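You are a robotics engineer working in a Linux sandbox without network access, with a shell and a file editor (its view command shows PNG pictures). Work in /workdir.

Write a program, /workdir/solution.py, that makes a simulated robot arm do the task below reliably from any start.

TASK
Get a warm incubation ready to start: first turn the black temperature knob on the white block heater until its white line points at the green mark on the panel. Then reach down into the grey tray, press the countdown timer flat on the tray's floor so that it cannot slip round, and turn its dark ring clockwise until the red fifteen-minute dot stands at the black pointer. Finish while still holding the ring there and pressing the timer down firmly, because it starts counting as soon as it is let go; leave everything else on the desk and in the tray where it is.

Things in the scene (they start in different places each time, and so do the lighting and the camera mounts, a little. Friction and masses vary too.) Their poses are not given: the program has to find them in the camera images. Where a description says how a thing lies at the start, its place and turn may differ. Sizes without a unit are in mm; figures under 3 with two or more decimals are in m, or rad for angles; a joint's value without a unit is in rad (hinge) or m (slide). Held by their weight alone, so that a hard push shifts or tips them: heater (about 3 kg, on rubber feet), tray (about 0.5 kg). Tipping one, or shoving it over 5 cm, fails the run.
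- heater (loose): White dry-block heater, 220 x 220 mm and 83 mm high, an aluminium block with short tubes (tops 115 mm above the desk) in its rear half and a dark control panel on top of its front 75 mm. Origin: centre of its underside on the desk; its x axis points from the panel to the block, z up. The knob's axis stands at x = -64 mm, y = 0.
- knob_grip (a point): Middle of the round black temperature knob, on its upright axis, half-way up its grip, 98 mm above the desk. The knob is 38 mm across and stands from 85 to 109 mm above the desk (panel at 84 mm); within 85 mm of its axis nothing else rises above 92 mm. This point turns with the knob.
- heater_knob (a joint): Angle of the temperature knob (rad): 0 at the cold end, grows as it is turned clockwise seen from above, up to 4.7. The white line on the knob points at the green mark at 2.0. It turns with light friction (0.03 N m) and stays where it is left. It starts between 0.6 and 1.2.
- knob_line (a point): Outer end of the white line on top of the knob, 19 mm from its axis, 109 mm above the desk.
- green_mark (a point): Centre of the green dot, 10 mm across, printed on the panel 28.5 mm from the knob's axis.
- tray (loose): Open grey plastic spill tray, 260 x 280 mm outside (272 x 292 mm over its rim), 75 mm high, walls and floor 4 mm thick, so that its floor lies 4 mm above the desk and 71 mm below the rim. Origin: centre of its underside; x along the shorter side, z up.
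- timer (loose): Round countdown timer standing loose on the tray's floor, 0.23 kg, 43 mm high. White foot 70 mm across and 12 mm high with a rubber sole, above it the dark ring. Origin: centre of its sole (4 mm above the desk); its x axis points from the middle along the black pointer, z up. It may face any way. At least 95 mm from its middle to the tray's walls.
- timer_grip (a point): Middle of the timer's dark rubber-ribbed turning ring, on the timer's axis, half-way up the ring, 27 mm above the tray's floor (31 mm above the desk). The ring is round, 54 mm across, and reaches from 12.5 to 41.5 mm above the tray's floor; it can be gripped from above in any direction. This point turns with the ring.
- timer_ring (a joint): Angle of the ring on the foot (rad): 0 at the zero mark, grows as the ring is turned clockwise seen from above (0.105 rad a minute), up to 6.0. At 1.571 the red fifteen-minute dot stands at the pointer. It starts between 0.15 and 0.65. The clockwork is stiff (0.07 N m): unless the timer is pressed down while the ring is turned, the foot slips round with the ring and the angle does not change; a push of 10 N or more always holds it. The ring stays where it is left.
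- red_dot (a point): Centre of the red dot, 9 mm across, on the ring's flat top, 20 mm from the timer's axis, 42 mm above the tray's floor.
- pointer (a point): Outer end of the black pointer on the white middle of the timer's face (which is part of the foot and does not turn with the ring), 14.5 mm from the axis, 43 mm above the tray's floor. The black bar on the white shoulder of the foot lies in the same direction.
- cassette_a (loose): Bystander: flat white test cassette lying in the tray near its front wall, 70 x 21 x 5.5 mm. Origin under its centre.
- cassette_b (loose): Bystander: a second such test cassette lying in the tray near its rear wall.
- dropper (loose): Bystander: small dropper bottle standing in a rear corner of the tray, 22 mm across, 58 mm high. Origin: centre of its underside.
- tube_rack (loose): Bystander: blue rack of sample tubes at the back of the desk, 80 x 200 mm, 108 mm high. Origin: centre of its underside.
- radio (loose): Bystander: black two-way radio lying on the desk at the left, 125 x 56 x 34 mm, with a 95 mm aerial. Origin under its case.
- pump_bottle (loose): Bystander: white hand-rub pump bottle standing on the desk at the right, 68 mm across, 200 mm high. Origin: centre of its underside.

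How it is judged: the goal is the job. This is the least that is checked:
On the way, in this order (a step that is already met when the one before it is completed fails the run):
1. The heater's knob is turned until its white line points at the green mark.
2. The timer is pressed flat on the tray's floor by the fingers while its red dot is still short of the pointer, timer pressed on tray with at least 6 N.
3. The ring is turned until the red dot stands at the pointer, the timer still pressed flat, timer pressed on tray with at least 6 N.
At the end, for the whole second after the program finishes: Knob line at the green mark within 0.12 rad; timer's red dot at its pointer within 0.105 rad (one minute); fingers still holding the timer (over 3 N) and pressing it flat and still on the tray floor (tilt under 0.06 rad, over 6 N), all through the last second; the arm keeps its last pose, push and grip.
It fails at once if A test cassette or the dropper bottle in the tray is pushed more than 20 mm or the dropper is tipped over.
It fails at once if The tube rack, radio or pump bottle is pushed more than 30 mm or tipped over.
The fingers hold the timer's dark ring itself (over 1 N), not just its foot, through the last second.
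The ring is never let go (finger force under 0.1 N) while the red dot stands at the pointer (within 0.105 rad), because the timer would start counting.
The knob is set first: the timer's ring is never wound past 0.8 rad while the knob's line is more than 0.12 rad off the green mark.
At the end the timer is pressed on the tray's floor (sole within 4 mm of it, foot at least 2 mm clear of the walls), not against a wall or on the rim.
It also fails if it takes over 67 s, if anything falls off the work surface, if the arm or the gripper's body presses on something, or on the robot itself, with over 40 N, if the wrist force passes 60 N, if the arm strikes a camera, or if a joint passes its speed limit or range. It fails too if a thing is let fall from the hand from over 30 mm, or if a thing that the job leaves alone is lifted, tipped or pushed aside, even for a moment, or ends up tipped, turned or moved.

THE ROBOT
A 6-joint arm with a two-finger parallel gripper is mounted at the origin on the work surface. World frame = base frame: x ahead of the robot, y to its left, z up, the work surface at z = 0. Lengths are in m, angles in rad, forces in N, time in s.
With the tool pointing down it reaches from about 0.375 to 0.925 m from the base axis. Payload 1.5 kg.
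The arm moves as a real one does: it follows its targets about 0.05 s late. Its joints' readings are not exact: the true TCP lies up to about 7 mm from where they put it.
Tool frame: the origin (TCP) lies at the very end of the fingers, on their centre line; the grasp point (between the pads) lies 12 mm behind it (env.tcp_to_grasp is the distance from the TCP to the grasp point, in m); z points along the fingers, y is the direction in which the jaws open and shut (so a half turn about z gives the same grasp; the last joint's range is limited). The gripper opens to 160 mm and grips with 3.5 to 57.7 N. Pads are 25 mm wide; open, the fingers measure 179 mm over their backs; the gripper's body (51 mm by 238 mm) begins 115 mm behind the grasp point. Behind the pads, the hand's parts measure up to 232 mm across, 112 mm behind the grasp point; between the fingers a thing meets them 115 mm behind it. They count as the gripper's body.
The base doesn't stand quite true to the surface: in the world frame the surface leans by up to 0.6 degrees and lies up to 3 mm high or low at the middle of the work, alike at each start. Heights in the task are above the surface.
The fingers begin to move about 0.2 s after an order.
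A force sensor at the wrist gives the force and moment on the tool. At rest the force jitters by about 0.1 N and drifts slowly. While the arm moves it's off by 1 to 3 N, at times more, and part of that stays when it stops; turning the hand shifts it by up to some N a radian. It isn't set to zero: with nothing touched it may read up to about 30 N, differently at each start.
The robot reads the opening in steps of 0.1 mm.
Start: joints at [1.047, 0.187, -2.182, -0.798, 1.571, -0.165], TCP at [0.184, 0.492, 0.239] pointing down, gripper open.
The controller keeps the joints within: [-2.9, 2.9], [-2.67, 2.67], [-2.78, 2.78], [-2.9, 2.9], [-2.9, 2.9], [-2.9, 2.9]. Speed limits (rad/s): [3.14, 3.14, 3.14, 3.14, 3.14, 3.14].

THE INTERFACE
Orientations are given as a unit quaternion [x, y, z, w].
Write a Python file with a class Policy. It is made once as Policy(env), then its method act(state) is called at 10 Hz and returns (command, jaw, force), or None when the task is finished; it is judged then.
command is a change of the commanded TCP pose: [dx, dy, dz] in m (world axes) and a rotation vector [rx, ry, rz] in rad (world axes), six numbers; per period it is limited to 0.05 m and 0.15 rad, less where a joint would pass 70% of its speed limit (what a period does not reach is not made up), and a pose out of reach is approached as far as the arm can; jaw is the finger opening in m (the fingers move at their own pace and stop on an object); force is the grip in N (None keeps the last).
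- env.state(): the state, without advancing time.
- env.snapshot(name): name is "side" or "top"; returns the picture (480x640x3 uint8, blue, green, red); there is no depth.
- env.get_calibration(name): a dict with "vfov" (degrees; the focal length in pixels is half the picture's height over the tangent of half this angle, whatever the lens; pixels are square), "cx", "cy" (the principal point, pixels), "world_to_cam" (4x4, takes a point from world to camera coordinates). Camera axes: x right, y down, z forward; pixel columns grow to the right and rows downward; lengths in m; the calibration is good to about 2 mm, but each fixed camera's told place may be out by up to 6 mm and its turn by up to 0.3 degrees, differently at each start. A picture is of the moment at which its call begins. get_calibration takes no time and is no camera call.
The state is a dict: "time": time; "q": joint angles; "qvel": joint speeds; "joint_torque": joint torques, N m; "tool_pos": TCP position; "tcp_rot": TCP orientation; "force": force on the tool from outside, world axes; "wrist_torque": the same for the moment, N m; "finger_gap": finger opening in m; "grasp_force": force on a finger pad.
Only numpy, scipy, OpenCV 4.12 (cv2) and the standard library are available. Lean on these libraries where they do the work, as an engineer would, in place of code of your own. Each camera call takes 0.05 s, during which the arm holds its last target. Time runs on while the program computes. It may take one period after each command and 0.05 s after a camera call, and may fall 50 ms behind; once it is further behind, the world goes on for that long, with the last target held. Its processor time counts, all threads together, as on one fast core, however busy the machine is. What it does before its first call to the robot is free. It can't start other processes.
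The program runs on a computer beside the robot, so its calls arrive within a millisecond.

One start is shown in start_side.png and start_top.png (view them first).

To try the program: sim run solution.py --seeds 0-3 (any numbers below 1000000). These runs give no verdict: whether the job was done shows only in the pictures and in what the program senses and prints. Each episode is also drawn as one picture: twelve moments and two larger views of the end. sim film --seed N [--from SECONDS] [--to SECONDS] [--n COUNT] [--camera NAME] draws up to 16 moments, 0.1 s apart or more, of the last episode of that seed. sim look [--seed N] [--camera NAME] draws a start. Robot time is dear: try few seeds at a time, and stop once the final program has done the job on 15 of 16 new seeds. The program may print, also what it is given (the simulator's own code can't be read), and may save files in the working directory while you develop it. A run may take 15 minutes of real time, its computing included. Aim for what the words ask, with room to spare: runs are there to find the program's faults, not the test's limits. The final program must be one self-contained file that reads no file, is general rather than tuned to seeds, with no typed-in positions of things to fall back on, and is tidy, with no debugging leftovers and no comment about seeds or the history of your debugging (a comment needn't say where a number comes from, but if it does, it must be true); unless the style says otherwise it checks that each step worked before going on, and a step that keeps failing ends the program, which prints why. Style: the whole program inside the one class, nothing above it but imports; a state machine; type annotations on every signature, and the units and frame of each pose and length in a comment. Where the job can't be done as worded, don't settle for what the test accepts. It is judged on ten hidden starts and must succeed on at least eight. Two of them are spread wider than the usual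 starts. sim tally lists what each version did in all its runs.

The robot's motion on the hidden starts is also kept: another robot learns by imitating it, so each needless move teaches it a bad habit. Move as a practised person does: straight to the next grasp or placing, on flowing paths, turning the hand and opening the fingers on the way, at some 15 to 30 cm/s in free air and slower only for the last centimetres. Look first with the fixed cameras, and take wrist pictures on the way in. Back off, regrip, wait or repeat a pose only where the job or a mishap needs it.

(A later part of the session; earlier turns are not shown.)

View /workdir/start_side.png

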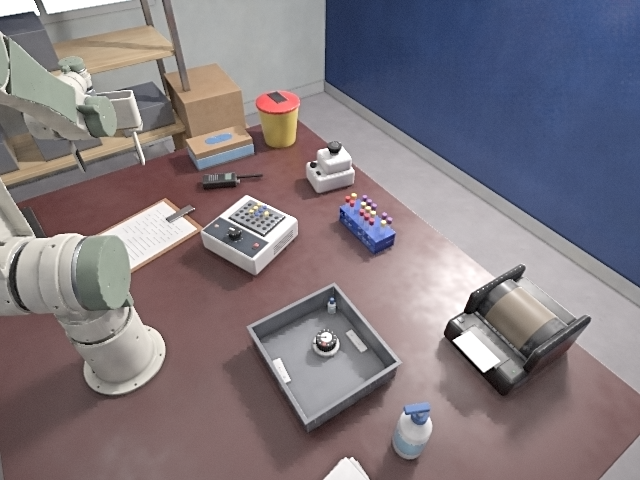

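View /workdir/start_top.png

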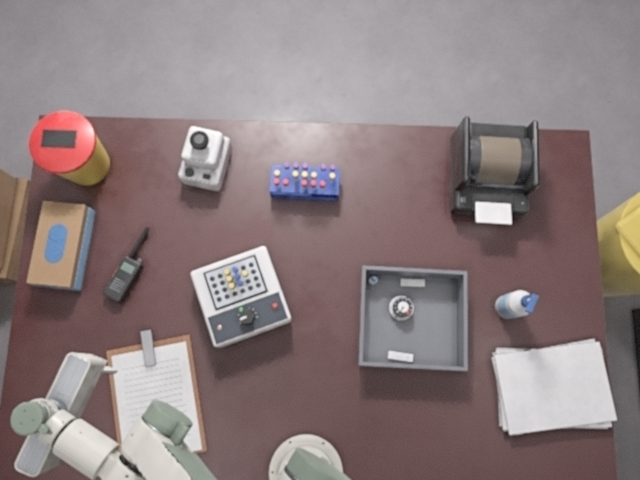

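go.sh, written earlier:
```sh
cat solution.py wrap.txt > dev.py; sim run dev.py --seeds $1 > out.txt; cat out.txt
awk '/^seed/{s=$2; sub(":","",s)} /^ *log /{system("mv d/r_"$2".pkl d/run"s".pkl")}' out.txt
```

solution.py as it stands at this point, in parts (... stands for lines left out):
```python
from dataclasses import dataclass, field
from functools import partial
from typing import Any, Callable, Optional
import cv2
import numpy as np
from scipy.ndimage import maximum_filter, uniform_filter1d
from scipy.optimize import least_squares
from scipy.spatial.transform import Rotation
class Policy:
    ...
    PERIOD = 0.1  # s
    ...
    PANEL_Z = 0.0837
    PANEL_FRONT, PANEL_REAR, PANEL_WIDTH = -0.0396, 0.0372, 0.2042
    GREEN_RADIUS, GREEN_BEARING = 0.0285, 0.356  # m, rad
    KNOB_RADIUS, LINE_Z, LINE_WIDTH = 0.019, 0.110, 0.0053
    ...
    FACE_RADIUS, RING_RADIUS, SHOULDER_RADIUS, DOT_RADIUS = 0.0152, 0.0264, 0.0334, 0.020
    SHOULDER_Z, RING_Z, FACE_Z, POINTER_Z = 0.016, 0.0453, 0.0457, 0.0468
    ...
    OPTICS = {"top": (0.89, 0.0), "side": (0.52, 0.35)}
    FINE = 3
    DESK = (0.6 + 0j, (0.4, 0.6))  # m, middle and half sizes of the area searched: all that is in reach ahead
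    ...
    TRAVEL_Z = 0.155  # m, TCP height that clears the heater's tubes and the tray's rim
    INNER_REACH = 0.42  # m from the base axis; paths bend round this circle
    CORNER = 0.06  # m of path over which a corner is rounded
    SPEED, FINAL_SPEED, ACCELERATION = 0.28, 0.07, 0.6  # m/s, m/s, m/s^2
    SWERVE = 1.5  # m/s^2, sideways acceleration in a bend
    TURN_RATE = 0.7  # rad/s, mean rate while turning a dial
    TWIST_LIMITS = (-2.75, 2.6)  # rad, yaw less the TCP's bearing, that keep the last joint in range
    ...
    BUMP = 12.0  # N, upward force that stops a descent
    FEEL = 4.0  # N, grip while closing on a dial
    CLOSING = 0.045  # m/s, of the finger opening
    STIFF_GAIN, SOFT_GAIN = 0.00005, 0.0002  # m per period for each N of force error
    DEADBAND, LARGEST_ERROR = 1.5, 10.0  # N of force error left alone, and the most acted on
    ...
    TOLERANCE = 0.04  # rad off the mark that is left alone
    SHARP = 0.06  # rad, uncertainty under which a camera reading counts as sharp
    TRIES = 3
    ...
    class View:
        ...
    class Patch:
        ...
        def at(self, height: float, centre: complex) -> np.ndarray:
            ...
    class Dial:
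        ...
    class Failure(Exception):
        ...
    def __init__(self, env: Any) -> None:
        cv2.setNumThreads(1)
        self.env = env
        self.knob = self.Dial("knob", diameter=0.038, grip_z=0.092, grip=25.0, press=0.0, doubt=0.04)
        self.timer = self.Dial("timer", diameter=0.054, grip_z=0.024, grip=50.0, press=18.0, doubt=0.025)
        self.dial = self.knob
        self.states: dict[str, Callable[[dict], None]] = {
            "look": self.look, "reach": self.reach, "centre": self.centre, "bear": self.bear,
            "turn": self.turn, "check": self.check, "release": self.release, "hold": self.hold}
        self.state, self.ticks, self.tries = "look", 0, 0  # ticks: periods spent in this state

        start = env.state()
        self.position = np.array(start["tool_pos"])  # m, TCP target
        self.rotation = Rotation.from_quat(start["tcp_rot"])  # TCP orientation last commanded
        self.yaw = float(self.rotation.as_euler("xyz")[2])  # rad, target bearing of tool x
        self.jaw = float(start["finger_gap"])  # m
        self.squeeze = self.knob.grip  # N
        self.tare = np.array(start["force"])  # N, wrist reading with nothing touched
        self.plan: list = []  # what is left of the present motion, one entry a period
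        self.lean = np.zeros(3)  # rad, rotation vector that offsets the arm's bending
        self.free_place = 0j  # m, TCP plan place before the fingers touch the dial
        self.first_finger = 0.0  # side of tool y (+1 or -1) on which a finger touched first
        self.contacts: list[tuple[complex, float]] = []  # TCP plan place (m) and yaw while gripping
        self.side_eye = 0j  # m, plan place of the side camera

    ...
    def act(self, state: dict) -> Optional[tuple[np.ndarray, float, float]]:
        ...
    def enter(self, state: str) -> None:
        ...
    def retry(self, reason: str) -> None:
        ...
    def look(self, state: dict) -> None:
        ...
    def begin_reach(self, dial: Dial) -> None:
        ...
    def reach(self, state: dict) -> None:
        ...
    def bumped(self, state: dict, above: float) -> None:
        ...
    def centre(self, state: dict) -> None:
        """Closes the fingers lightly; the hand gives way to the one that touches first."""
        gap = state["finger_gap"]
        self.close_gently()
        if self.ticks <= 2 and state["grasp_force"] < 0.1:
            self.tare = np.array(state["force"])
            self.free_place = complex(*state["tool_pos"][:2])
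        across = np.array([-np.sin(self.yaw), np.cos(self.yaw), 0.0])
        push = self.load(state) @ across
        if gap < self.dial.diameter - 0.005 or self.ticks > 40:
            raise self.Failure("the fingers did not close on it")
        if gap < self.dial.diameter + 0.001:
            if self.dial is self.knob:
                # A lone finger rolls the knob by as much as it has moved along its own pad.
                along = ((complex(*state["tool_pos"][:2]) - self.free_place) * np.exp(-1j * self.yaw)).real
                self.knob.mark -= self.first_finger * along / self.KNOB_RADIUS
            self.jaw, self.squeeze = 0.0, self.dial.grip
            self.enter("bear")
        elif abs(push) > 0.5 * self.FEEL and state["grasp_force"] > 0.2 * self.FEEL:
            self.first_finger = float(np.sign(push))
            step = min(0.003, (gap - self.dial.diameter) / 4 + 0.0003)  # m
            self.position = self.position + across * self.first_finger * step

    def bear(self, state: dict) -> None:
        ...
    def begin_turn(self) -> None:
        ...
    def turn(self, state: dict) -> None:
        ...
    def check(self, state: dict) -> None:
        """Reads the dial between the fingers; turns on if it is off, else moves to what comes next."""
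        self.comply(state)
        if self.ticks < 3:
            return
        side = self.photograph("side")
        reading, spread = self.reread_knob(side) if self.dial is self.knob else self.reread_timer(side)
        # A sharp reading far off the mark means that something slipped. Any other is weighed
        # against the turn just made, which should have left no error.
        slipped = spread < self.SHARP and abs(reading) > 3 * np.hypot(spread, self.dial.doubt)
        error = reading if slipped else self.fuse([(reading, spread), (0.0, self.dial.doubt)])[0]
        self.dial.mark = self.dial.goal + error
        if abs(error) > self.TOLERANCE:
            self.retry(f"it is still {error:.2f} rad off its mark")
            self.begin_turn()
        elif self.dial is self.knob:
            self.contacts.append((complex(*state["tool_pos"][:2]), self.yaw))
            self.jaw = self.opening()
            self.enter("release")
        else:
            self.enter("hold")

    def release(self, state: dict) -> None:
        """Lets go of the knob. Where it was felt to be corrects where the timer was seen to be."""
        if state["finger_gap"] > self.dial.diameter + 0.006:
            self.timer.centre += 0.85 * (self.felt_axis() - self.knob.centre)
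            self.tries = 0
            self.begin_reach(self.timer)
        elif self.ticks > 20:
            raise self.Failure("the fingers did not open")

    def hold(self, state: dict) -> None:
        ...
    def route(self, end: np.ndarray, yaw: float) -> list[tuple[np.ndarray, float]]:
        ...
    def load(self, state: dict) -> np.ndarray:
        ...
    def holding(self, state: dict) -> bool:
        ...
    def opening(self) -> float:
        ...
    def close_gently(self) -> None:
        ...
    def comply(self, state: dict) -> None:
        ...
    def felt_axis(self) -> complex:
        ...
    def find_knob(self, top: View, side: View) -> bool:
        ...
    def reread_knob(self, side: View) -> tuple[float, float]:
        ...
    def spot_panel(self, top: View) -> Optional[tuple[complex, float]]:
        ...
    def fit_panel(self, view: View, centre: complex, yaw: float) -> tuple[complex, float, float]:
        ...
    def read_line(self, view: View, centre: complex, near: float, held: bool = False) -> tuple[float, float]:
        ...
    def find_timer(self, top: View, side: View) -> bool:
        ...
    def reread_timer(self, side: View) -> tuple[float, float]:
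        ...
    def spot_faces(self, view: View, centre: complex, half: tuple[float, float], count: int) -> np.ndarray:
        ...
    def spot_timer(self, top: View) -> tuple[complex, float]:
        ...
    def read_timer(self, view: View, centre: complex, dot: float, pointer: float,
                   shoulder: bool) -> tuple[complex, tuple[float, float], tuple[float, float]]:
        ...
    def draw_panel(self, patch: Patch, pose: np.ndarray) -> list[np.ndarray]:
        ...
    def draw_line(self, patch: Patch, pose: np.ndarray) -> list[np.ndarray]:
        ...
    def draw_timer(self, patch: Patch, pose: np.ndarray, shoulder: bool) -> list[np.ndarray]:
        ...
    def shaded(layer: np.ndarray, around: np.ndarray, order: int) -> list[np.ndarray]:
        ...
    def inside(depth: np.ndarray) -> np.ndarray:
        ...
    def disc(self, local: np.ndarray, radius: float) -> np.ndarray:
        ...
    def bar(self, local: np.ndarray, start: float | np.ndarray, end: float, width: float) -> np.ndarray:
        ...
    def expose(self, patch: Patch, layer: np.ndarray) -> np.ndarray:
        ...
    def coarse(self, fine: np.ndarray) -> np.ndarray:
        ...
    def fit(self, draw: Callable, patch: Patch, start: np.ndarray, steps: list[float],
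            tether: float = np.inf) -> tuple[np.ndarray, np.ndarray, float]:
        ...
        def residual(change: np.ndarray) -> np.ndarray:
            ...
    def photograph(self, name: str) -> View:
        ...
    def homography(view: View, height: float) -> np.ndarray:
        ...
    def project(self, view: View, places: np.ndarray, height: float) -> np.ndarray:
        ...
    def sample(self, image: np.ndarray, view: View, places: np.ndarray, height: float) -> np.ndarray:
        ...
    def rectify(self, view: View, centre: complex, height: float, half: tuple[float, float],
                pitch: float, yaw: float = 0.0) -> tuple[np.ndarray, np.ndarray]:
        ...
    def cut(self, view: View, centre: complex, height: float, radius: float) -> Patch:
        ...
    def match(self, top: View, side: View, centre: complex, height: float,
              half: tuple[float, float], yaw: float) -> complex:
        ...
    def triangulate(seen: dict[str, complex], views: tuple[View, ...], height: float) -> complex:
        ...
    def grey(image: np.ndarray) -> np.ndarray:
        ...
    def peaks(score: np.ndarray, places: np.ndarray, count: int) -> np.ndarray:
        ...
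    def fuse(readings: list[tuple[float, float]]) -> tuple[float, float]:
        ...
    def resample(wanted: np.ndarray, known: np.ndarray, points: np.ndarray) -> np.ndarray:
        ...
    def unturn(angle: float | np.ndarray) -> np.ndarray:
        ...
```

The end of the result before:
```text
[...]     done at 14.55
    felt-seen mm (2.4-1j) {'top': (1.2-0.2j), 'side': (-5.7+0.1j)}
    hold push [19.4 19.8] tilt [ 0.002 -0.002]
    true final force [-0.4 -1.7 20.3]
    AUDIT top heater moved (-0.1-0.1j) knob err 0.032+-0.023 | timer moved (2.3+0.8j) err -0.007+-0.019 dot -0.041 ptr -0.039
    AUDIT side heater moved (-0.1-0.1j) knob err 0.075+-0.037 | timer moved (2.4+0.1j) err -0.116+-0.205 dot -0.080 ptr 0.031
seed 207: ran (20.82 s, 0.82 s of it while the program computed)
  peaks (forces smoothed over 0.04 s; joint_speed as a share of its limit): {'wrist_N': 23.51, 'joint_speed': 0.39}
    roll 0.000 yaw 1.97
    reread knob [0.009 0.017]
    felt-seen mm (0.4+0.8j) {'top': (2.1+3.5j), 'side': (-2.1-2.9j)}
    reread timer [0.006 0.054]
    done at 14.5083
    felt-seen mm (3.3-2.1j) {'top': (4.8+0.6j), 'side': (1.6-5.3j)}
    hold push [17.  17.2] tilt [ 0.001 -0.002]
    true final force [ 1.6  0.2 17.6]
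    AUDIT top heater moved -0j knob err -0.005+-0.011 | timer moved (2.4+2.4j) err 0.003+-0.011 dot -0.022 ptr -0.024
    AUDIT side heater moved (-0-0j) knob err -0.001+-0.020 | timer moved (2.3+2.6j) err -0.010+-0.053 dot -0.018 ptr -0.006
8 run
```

```bash
cd /workdir; python3 - <<'E'
s=open('solution.py').read()
def rep(a,b):
    global s
    assert a in s,a
    s=s.replace(a,b)
a=s.index("            if self.dial is self.knob:\n                # A lone");b=s.index("            self.jaw, self.squeeze = 0.0, self.dial.grip")
s=s[:a]+s[b:]
rep('''            self.first_finger = float(np.sign(push))
''','')
rep("across * self.first_finger * step","across * np.sign(push) * step")
rep('''        self.first_finger = 0.0  # side of tool y (+1 or -1) on which a finger touched first
''','')
rep('''        if self.ticks <= 2 and state["grasp_force"] < 0.1:
            self.tare = np.array(state["force"])
            self.free_place = complex(*state["tool_pos"][:2])
''','''        if self.ticks == 1:
            self.arrival = complex(*state["tool_pos"][:2])
        if self.ticks <= 2 and state["grasp_force"] < 0.1:
            self.tare = np.array(state["force"])
''')
rep("self.free_place = 0j  # m, TCP plan place before the fingers touch the dial","self.arrival = 0j  # m, TCP plan place on arriving where the dial was seen")
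rep("(self.felt_axis() - self.knob.centre)","(self.felt_axis() - self.arrival)")
rep("so that" if "so that" in s else "such that","so that")
open('solution.py','w').write(s)
w=open('wrap.txt').read()
a=w.index("    def centre(s,st)");b=w.index("    def audit(s)")
open('wrap.txt','w').write(w[:a]+w[b:])
E
cat solution.py wrap.txt > bump.py; cat >> bump.py <<'E'
_B2=Policy
class Policy(_B2):
    def find_knob(s,a,b):
        r=super().find_knob(a,b); yaw=np.angle(s.knob.centre-s.side_eye)+s.knob.mark-s.knob.goal
        s.knob.centre+=-0.022*1j*np.exp(1j*yaw); return r
    def bumped(s,st,above): print('bump',st['time'],above); super().bumped(st,above)
E
sim run bump.py --seeds 207
```

```text
seed 207: ran (22.43 s, 0.28 s of it while the program computed)
  peaks (forces smoothed over 0.04 s; joint_speed as a share of its limit): {'wrist_N': 42.24, 'joint_speed': 0.42}
  printed:
    bump 4.2333 0.01522948357480132
    reread knob [0.165 0.029]
    reread knob [0.019 0.016]
    felt-seen mm (-19.9-7.7j) {'top': (2.1+3.6j), 'side': (-2.1-2.9j)}
    reread timer [0.021 0.054]
    Knob set; timer wound to fifteen minutes and held down.
    done at 16.0833
    felt-seen mm (3.9-2.5j) {'top': (-12-8.6j), 'side': (-15.2-14.5j)}
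    hold push [16.9 17.2] tilt [-0.    -0.001]
    true final force [ 2.3  0.3 16.8]
    AUDIT top heater moved 0j knob err -0.007+-0.012 | timer moved (-15.2-8.2j) err 0.003+-0.017 dot -0.021 ptr -0.019
    AUDIT side heater moved (-0-0j) knob err -0.025+-0.023 | timer moved (-15.1-8j) err -0.002+-0.062 dot -0.046 ptr -0.039
    max|q6| 2.67
    log 689801527
seed 207 drawn, picture: /workdir/pics/film_41_207.png
1 run
```

```bash
cd /workdir; md5sum solution.py; bash go.sh 300-307 >o1; bash go.sh 308-315 > o2; cat o1 o2 | grep -v -E "drawn|printed|log |felt|true final" | sed 's/(forces smoothed.*limit)//; s/dot -\?[0-9].*//'
```

```text
034b734859e6f2f8277f7404b3deb17e  solution.py
seed 300: ran (19.92 s, 0.72 s of it while the program computed)
  peaks : {'wrist_N': 23.83, 'joint_speed': 0.55}
    reread knob [0.13  0.073]
    reread timer [-0.074  0.05 ]
    Knob set; timer wound to fifteen minutes and held down.
    done at 13.4833
    hold push [18.2 18.4] tilt [0.003 0.   ]
    AUDIT top heater moved (0.2-0.1j) knob err 0.026+-0.023 | timer moved (-2.9+2.3j) err 0.018+-0.009 
    AUDIT side heater moved (0.2+0j) knob err 0.117+-0.034 | timer moved (-3.1+2.3j) err -0.034+-0.040 
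    max|q6| 2.55
seed 301: ran (20.25 s, 0.55 s of it while the program computed)
  peaks : {'wrist_N': 24.17, 'joint_speed': 0.44}
    reread knob [-0.04   0.088]
    reread timer [-0.064  0.056]
    Knob set; timer wound to fifteen minutes and held down.
    done at 13.8333
    hold push [16.2 16.6] tilt [0.001 0.002]
    AUDIT top heater moved (-0+0j) knob err -0.038+-0.025 | timer moved (-1.6+3.9j) err 0.021+-0.018 
    AUDIT side heater moved -0j knob err -0.063+-0.113 | timer moved (-1.9+3.7j) err -0.005+-0.061 
    max|q6| 2.17
seed 302: ran (19.44 s, 0.84 s of it while the program computed)
  peaks : {'wrist_N': 23.95, 'joint_speed': 0.36}
    reread knob [0.015 0.028]
    reread timer [0.023 0.044]
    Knob set; timer wound to fifteen minutes and held down.
    done at 13.025
    hold push [18.  18.5] tilt [0.002 0.   ]
    AUDIT top heater moved 0j knob err 0.003+-0.014 | timer moved (-1.2+3.6j) err 0.002+-0.013 
    AUDIT side heater moved (-0+0j) knob err -0.009+-0.025 | timer moved (-0.8+3.7j) err 0.009+-0.055 
    max|q6| 2.48
seed 303: ran (21.49 s, 0.59 s of it while the program computed)
  peaks : {'wrist_N': 22.96, 'joint_speed': 0.42}
    reread knob [0.113 0.052]
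    reread knob [0.096 0.132]
    reread timer [-0.143  0.043]
    reread timer [-0.032  0.042]
    Knob set; timer wound to fifteen minutes and held down.
    done at 15.0417
    hold push [17.7 18.1] tilt [ 0.001 -0.   ]
    AUDIT top heater moved (-0.1+0.1j) knob err 0.033+-0.032 | timer moved (-3+3.6j) err 0.062+-0.016 
    AUDIT side heater moved (-0.6-0.3j) knob err 0.133+-0.079 | timer moved (-3.1+3.9j) err -0.005+-0.084 
    max|q6| 2.06
seed 304: ran (21.85 s, 0.4 s of it while the program computed)
  peaks : {'wrist_N': 23.52, 'joint_speed': 0.41}
    reread knob [0.105 0.024]
    reread knob [0.042 0.028]
    reread timer [0.012 0.075]
    Knob set; timer wound to fifteen minutes and held down.
    done at 15.35
    hold push [18.7 19.1] tilt [-0.     0.001]
    AUDIT top heater moved (-0+0j) knob err 0.039+-0.012 | timer moved (0.2+2.6j) err 0.003+-0.015 
    AUDIT side heater moved (-0.1-0j) knob err 0.047+-0.029 | timer moved (0.1+2.4j) err -0.038+-0.088 
    max|q6| 2.42
seed 305: ran (18.96 s, 0.76 s of it while the program computed)
  peaks : {'wrist_N': 24.88, 'joint_speed': 0.46}
    reread knob [-0.045  0.053]
    reread timer [-0.057  0.049]
    Knob set; timer wound to fifteen minutes and held down.
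    done at 12.3917
    hold push [20.9 21.4] tilt [0.003 0.001]
    AUDIT top heater moved 0j knob err -0.080+-0.013 | timer moved (-2.8+1j) err 0.031+-0.014 
    AUDIT side heater moved (-0+0j) knob err -0.082+-0.042 | timer moved (-2.9+0.7j) err -0.017+-0.043 
    max|q6| 2.70
seed 306: ran (19.18 s, 0.48 s of it while the program computed)
  peaks : {'wrist_N': 24.15, 'joint_speed': 0.5}
    reread knob [-0.03   0.072]
    reread timer [-0.044  0.049]
    Knob set; timer wound to fifteen minutes and held down.
    done at 12.8583
    hold push [20.4 21. ] tilt [ 0.002 -0.   ]
    AUDIT top heater moved (-0.1+0j) knob err 0.074+-0.012 | timer moved (-1.9+3.1j) err -0.031+-0.017 
    AUDIT side heater moved (-0+0j) knob err 0.001+-0.087 | timer moved (-2.1+2.8j) err -0.038+-0.042 
    max|q6| 2.66
seed 307: ran (20.67 s, 0.88 s of it while the program computed)
  peaks : {'wrist_N': 24.48, 'joint_speed': 0.37}
    reread knob [0.011 0.042]
    reread timer [0.009 0.054]
    Knob set; timer wound to fifteen minutes and held down.
    done at 14.2667
    hold push [19.4 19.8] tilt [0. 0.]
    AUDIT top heater moved (-0-0j) knob err -0.042+-0.020 | timer moved (0.9+1.6j) err -0.071+-0.011 
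    AUDIT side heater moved 0j knob err -0.034+-0.021 | timer moved (0.8+2j) err -0.074+-0.064 
    max|q6| 2.06
8 run
seed 308: ran (19.61 s, 0.61 s of it while the program computed)
  peaks : {'wrist_N': 22.15, 'joint_speed': 0.48}
    reread knob [-0.082  0.057]
    reread timer [0.039 0.056]
    Knob set; timer wound to fifteen minutes and held down.
    done at 13.275
    hold push [18.  18.2] tilt [0.002 0.   ]
    AUDIT top heater moved (-0-0j) knob err 0.033+-0.017 | timer moved (-2.9+2.9j) err 0.019+-0.021 
    AUDIT side heater moved (-0+0j) knob err -0.048+-0.064 | timer moved (-3.2+2.8j) err 0.026+-0.046 
    max|q6| 2.59
seed 309: ran (21.31 s, 0.56 s of it while the program computed)
  peaks : {'wrist_N': 21.2, 'joint_speed': 0.32}
    reread knob [0.059 0.022]
    reread knob [0.014 0.03 ]
    reread timer [-0.001  0.048]
    Knob set; timer wound to fifteen minutes and held down.
    done at 14.825
    hold push [18.5 19.2] tilt [ 0.001 -0.002]
    AUDIT top heater moved 0.1j knob err -0.040+-0.024 | timer moved (0.7+1.2j) err -0.013+-0.016 
    AUDIT side heater moved 0j knob err -0.011+-0.016 | timer moved (0.8+0.6j) err -0.137+-0.063 
    max|q6| 2.46
seed 310: ran (20.65 s, 0.45 s of it while the program computed)
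  peaks : {'wrist_N': 21.37, 'joint_speed': 0.33}
    reread knob [-0.018  0.036]
    reread timer [0.018 0.054]
    Knob set; timer wound to fifteen minutes and held down.
    done at 14.15
    hold push [16.7 17.3] tilt [0.001 0.001]
    AUDIT top heater moved 0j knob err 0.010+-0.021 | timer moved (-0.9+1.3j) err -0.009+-0.037 
    AUDIT side heater moved (-0.1-0.3j) knob err -0.020+-0.045 | timer moved (-1.4+1.6j) err -0.035+-0.155 
    max|q6| 2.07
seed 311: ran (22.42 s, 0.62 s of it while the program computed)
  peaks : {'wrist_N': 20.06, 'joint_speed': 0.32}
    reread knob [0.014 0.019]
    reread timer [0.025 0.049]
    Knob set; timer wound to fifteen minutes and held down.
    done at 16.1083
    hold push [17.3 17.5] tilt [-0.  0.]
    AUDIT top heater moved 0j knob err -0.014+-0.014 | timer moved (1.6+2.4j) err 0.062+-0.015 
    AUDIT side heater moved 0j knob err -0.014+-0.022 | timer moved (1.4+2.1j) err 0.036+-0.066 
    max|q6| 2.36
seed 312: ran (20.87 s, 0.47 s of it while the program computed)
  peaks : {'wrist_N': 26.9, 'joint_speed': 0.44}
    reread knob [0.052 0.026]
    reread timer [0.026 0.058]
    Knob set; timer wound to fifteen minutes and held down.
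    done at 14.35
    hold push [18.7 18.8] tilt [0.    0.002]
    AUDIT top heater moved 0j knob err -0.013+-0.022 | timer moved (-0.5+2.5j) err -0.032+-0.015 
    AUDIT side heater moved 0j knob err 0.016+-0.017 | timer moved (-0.4+2.5j) err 0.001+-0.066 
    max|q6| 2.46
seed 313: ran (20.84 s, 0.54 s of it while the program computed)
  peaks : {'wrist_N': 20.63, 'joint_speed': 0.35}
    reread knob [0.001 0.024]
    reread timer [0.009 0.048]
    Knob set; timer wound to fifteen minutes and held down.
    done at 14.2917
    hold push [20.3 20.9] tilt [ 0.001 -0.001]
    AUDIT top heater moved (-0-0j) knob err -0.025+-0.015 | timer moved (3.7+4.5j) err 0.012+-0.010 
    AUDIT side heater moved -0j knob err -0.021+-0.014 | timer moved (3.7+4.7j) err -0.066+-0.055 
    max|q6| 2.69
seed 314: ran (20.24 s, 0.64 s of it while the program computed)
  peaks : {'wrist_N': 21.95, 'joint_speed': 0.47}
    reread knob [0.054 0.055]
    reread timer [-0.009  0.048]
    Knob set; timer wound to fifteen minutes and held down.
    done at 13.875
    hold push [17.3 17.7] tilt [ 0.002 -0.   ]
    AUDIT top heater moved (-0.1-0j) knob err 0.050+-0.019 | timer moved (-2+4.1j) err 0.002+-0.011 
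    AUDIT side heater moved 0.1j knob err 0.073+-0.077 | timer moved (-2.1+4.1j) err 0.004+-0.044 
    max|q6| 2.51
seed 315: ran (20.05 s, 0.35 s of it while the program computed)
  peaks : {'wrist_N': 20.35, 'joint_speed': 0.33}
    reread knob [0.043 0.035]
    reread timer [-0.054  0.054]
    Knob set; timer wound to fifteen minutes and held down.
    done at 13.675
    hold push [16.9 17.1] tilt [ 0.001 -0.001]
    AUDIT top heater moved -0.1j knob err -0.091+-0.031 | timer moved (0.7+2j) err -0.022+-0.019 
    AUDIT side heater moved (0.1+0.1j) knob err -0.021+-0.048 | timer moved (1.3+2.3j) err -0.154+-0.084 
    max|q6| 2.61
8 run
```

```bash
cd /workdir; cat > by.py <<'E'
import pickle,cv2,numpy as np
from solution import Policy
p=Policy.__new__(Policy);T=[]
V=lambda y:Policy.View(y[2],y[3].astype(np.float32),y[4],y[5])
for s in range(300,316):
    log,sh=pickle.load(open(f'd/run{s}.pkl','rb'))
    a=sh[0][3];b=[x for x in sh if x[0]=='audit'][0]
    T.append(np.clip(128+2*(b[3].astype(int)-a),0,255).astype(np.uint8)[110:400,60:580])
    k=[x for x in sh if x[0]=='check' and x[1]=='knob'][0][6]; t=b[6]; au=[V(x) for x in sh if x[0]=='audit']
    ke=p.fuse([p.read_line(v,k['seen'][v.name],k['goal']) for v in au])[0]-k['goal']
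    R=[p.read_timer(v,p.spot_faces(v,t['seen'][v.name],(.04,.04),1)[0],t['mark'],t['goal'],v.name=='top') for v in au]
    print(s,'knob %.3f timer %.3f'%(ke,p.fuse([r[1] for r in R])[0]-p.fuse([r[2] for r in R])[0]))
cv2.imwrite('a.png',np.vstack([np.hstack(T[i:i+4]) for i in range(0,16,4)]))
E
python3 by.py; sim run solution.py --seeds 316; md5sum solution.py; cp $(ls -t pics/film_*_316.png | head -1) b.png; sim tally | tail -8; grep -n -i -E "seed|print\(" solution.py
```

View /workdir/a.png

View /workdir/b.png

```text
300 knob 0.044 timer 0.012
301 knob -0.011 timer 0.011
302 knob 0.018 timer -0.000
303 knob 0.019 timer 0.051
304 knob 0.031 timer 0.003
305 knob -0.041 timer 0.019
306 knob 0.046 timer -0.039
307 knob 0.011 timer -0.072
308 knob -0.009 timer 0.019
309 knob -0.006 timer -0.031
310 knob 0.007 timer -0.011
311 knob 0.017 timer 0.066
312 knob 0.013 timer -0.027
313 knob 0.000 timer -0.004
314 knob 0.018 timer -0.002
315 knob -0.022 timer -0.026
seed 316: ran (15.02 s, 0.17 s of it while the program computed)
  peaks (forces smoothed over 0.04 s; joint_speed as a share of its limit): {'wrist_N': 25.3, 'joint_speed': 0.51}
  printed:
    Knob set; timer wound to fifteen minutes and held down.
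seed 316 drawn, picture: /workdir/pics/film_58_316.png
1 run
034b734859e6f2f8277f7404b3deb17e  solution.py
version 4, dev.py: 1 runs, on seeds 1; peak wrist force 43 N, highest fall 0 mm, largest shift of a thing to be left alone 2 mm
version 5, dev.py: 2 runs, on seeds 0-1; peak wrist force 29 N, highest fall 0 mm, largest shift of a thing to be left alone 1 mm
version 6, dev.py: 4 runs, on seeds 0,2-3,6; peak wrist force 34 N, highest fall 0 mm, largest shift of a thing to be left alone 8 mm
version 7, dev.py: 5 runs, on seeds 4-8; peak wrist force 26 N, highest fall 0 mm, largest shift of a thing to be left alone 3 mm
version 8, dev.py: 8 runs, on seeds 200-207; peak wrist force 24 N, highest fall 0 mm, largest shift of a thing to be left alone 3 mm
version 9, bump.py: 1 runs, on seeds 207; peak wrist force 42 N, highest fall 0 mm, largest shift of a thing to be left alone 1 mm
version 10, dev.py: 16 runs, on seeds 300-315; peak wrist force 27 N, highest fall 0 mm, largest shift of a thing to be left alone 3 mm
version 11, solution.py as it stands: 1 runs, on seeds 316; peak wrist force 25 N, highest fall 0 mm, largest shift of a thing to be left alone 0 mm
132:            print(f"Stopped in state '{self.state}' at the {self.dial.name}: {failure}")
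135:            print("Knob set; timer wound to fifteen minutes and held down.")
```

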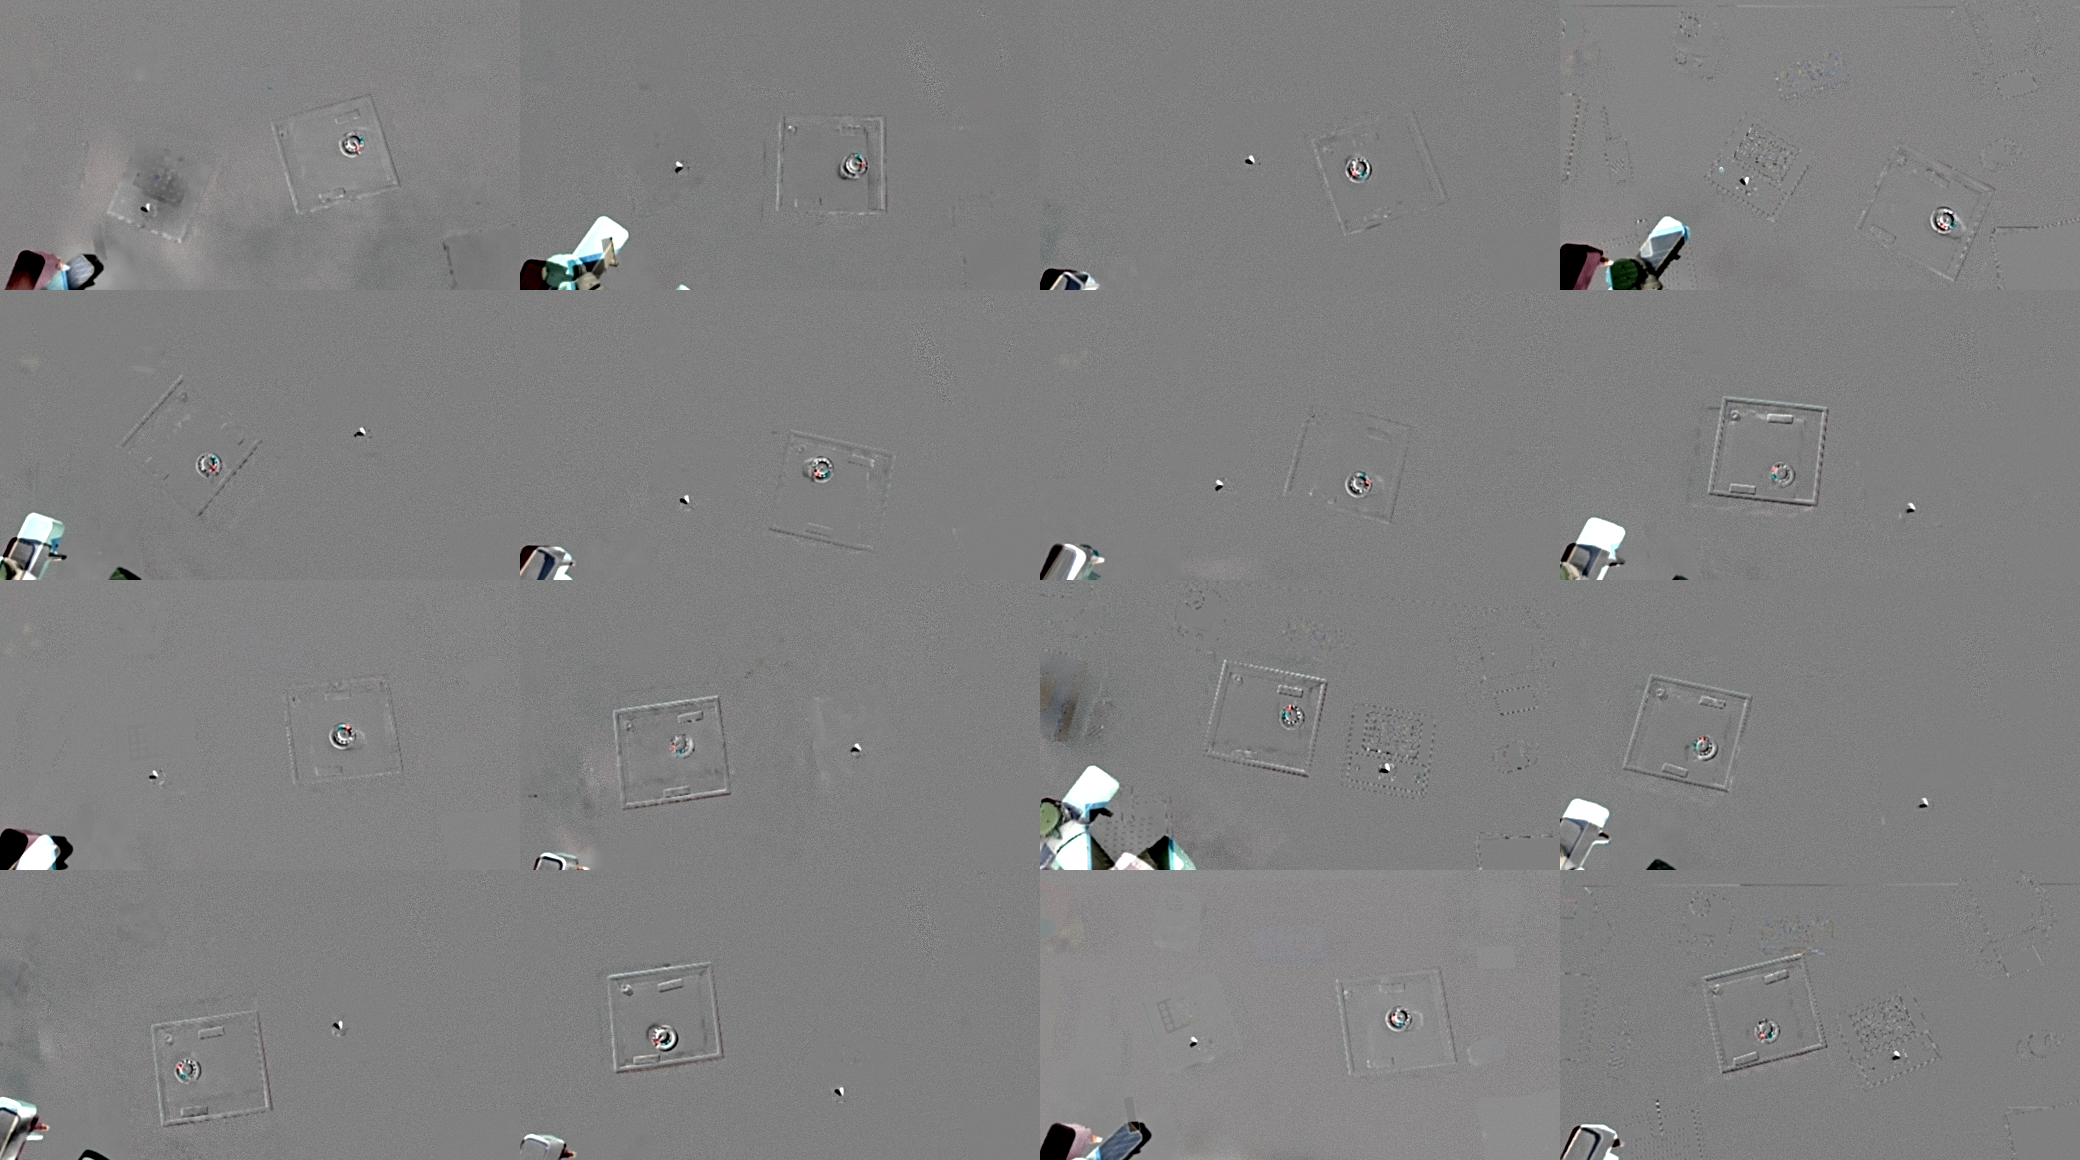

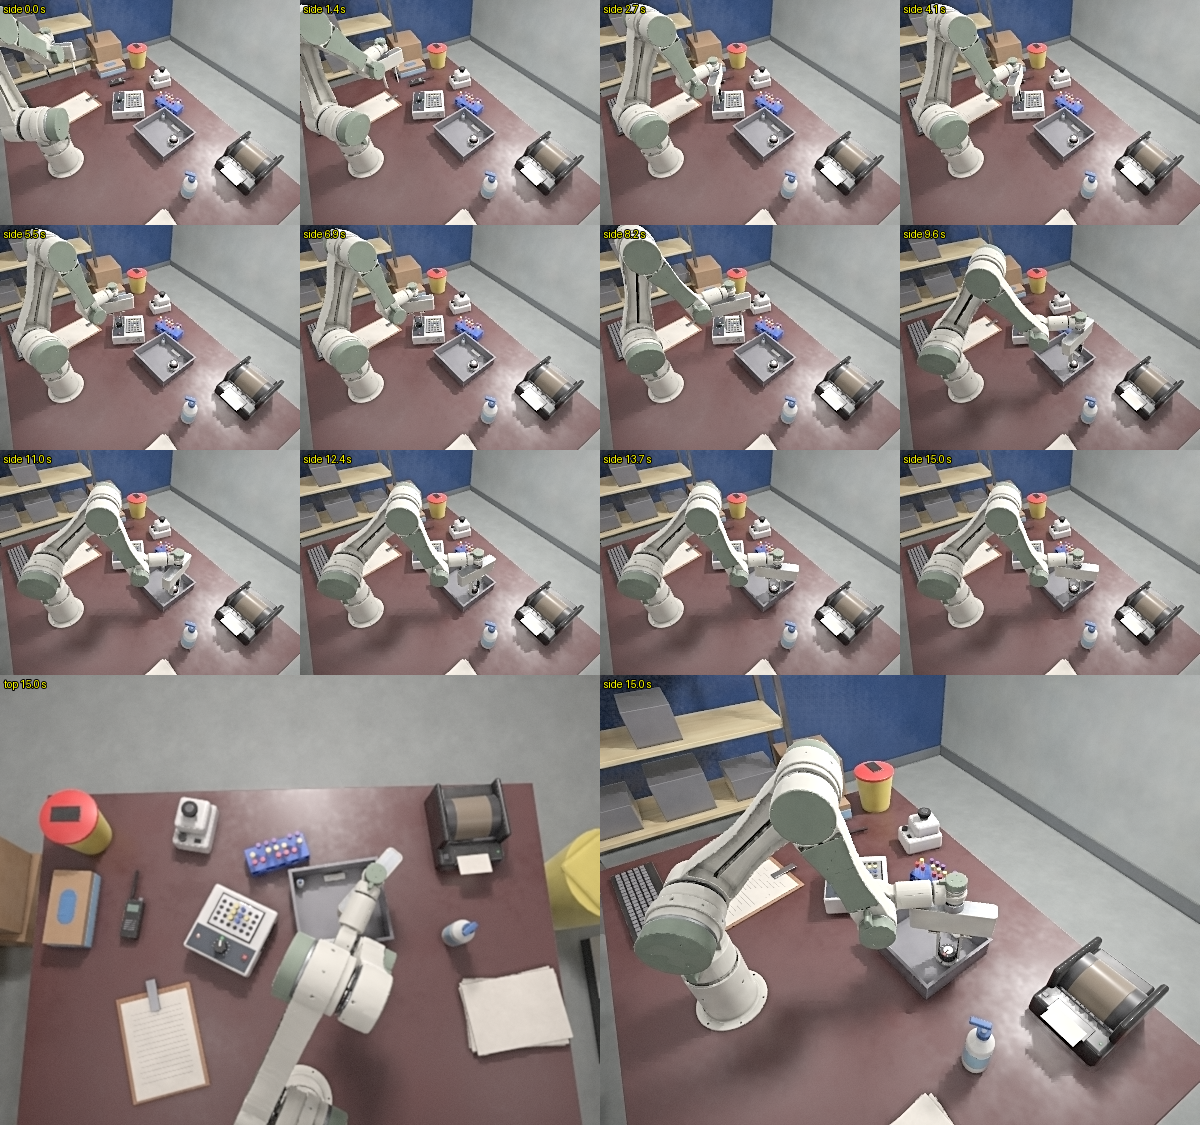

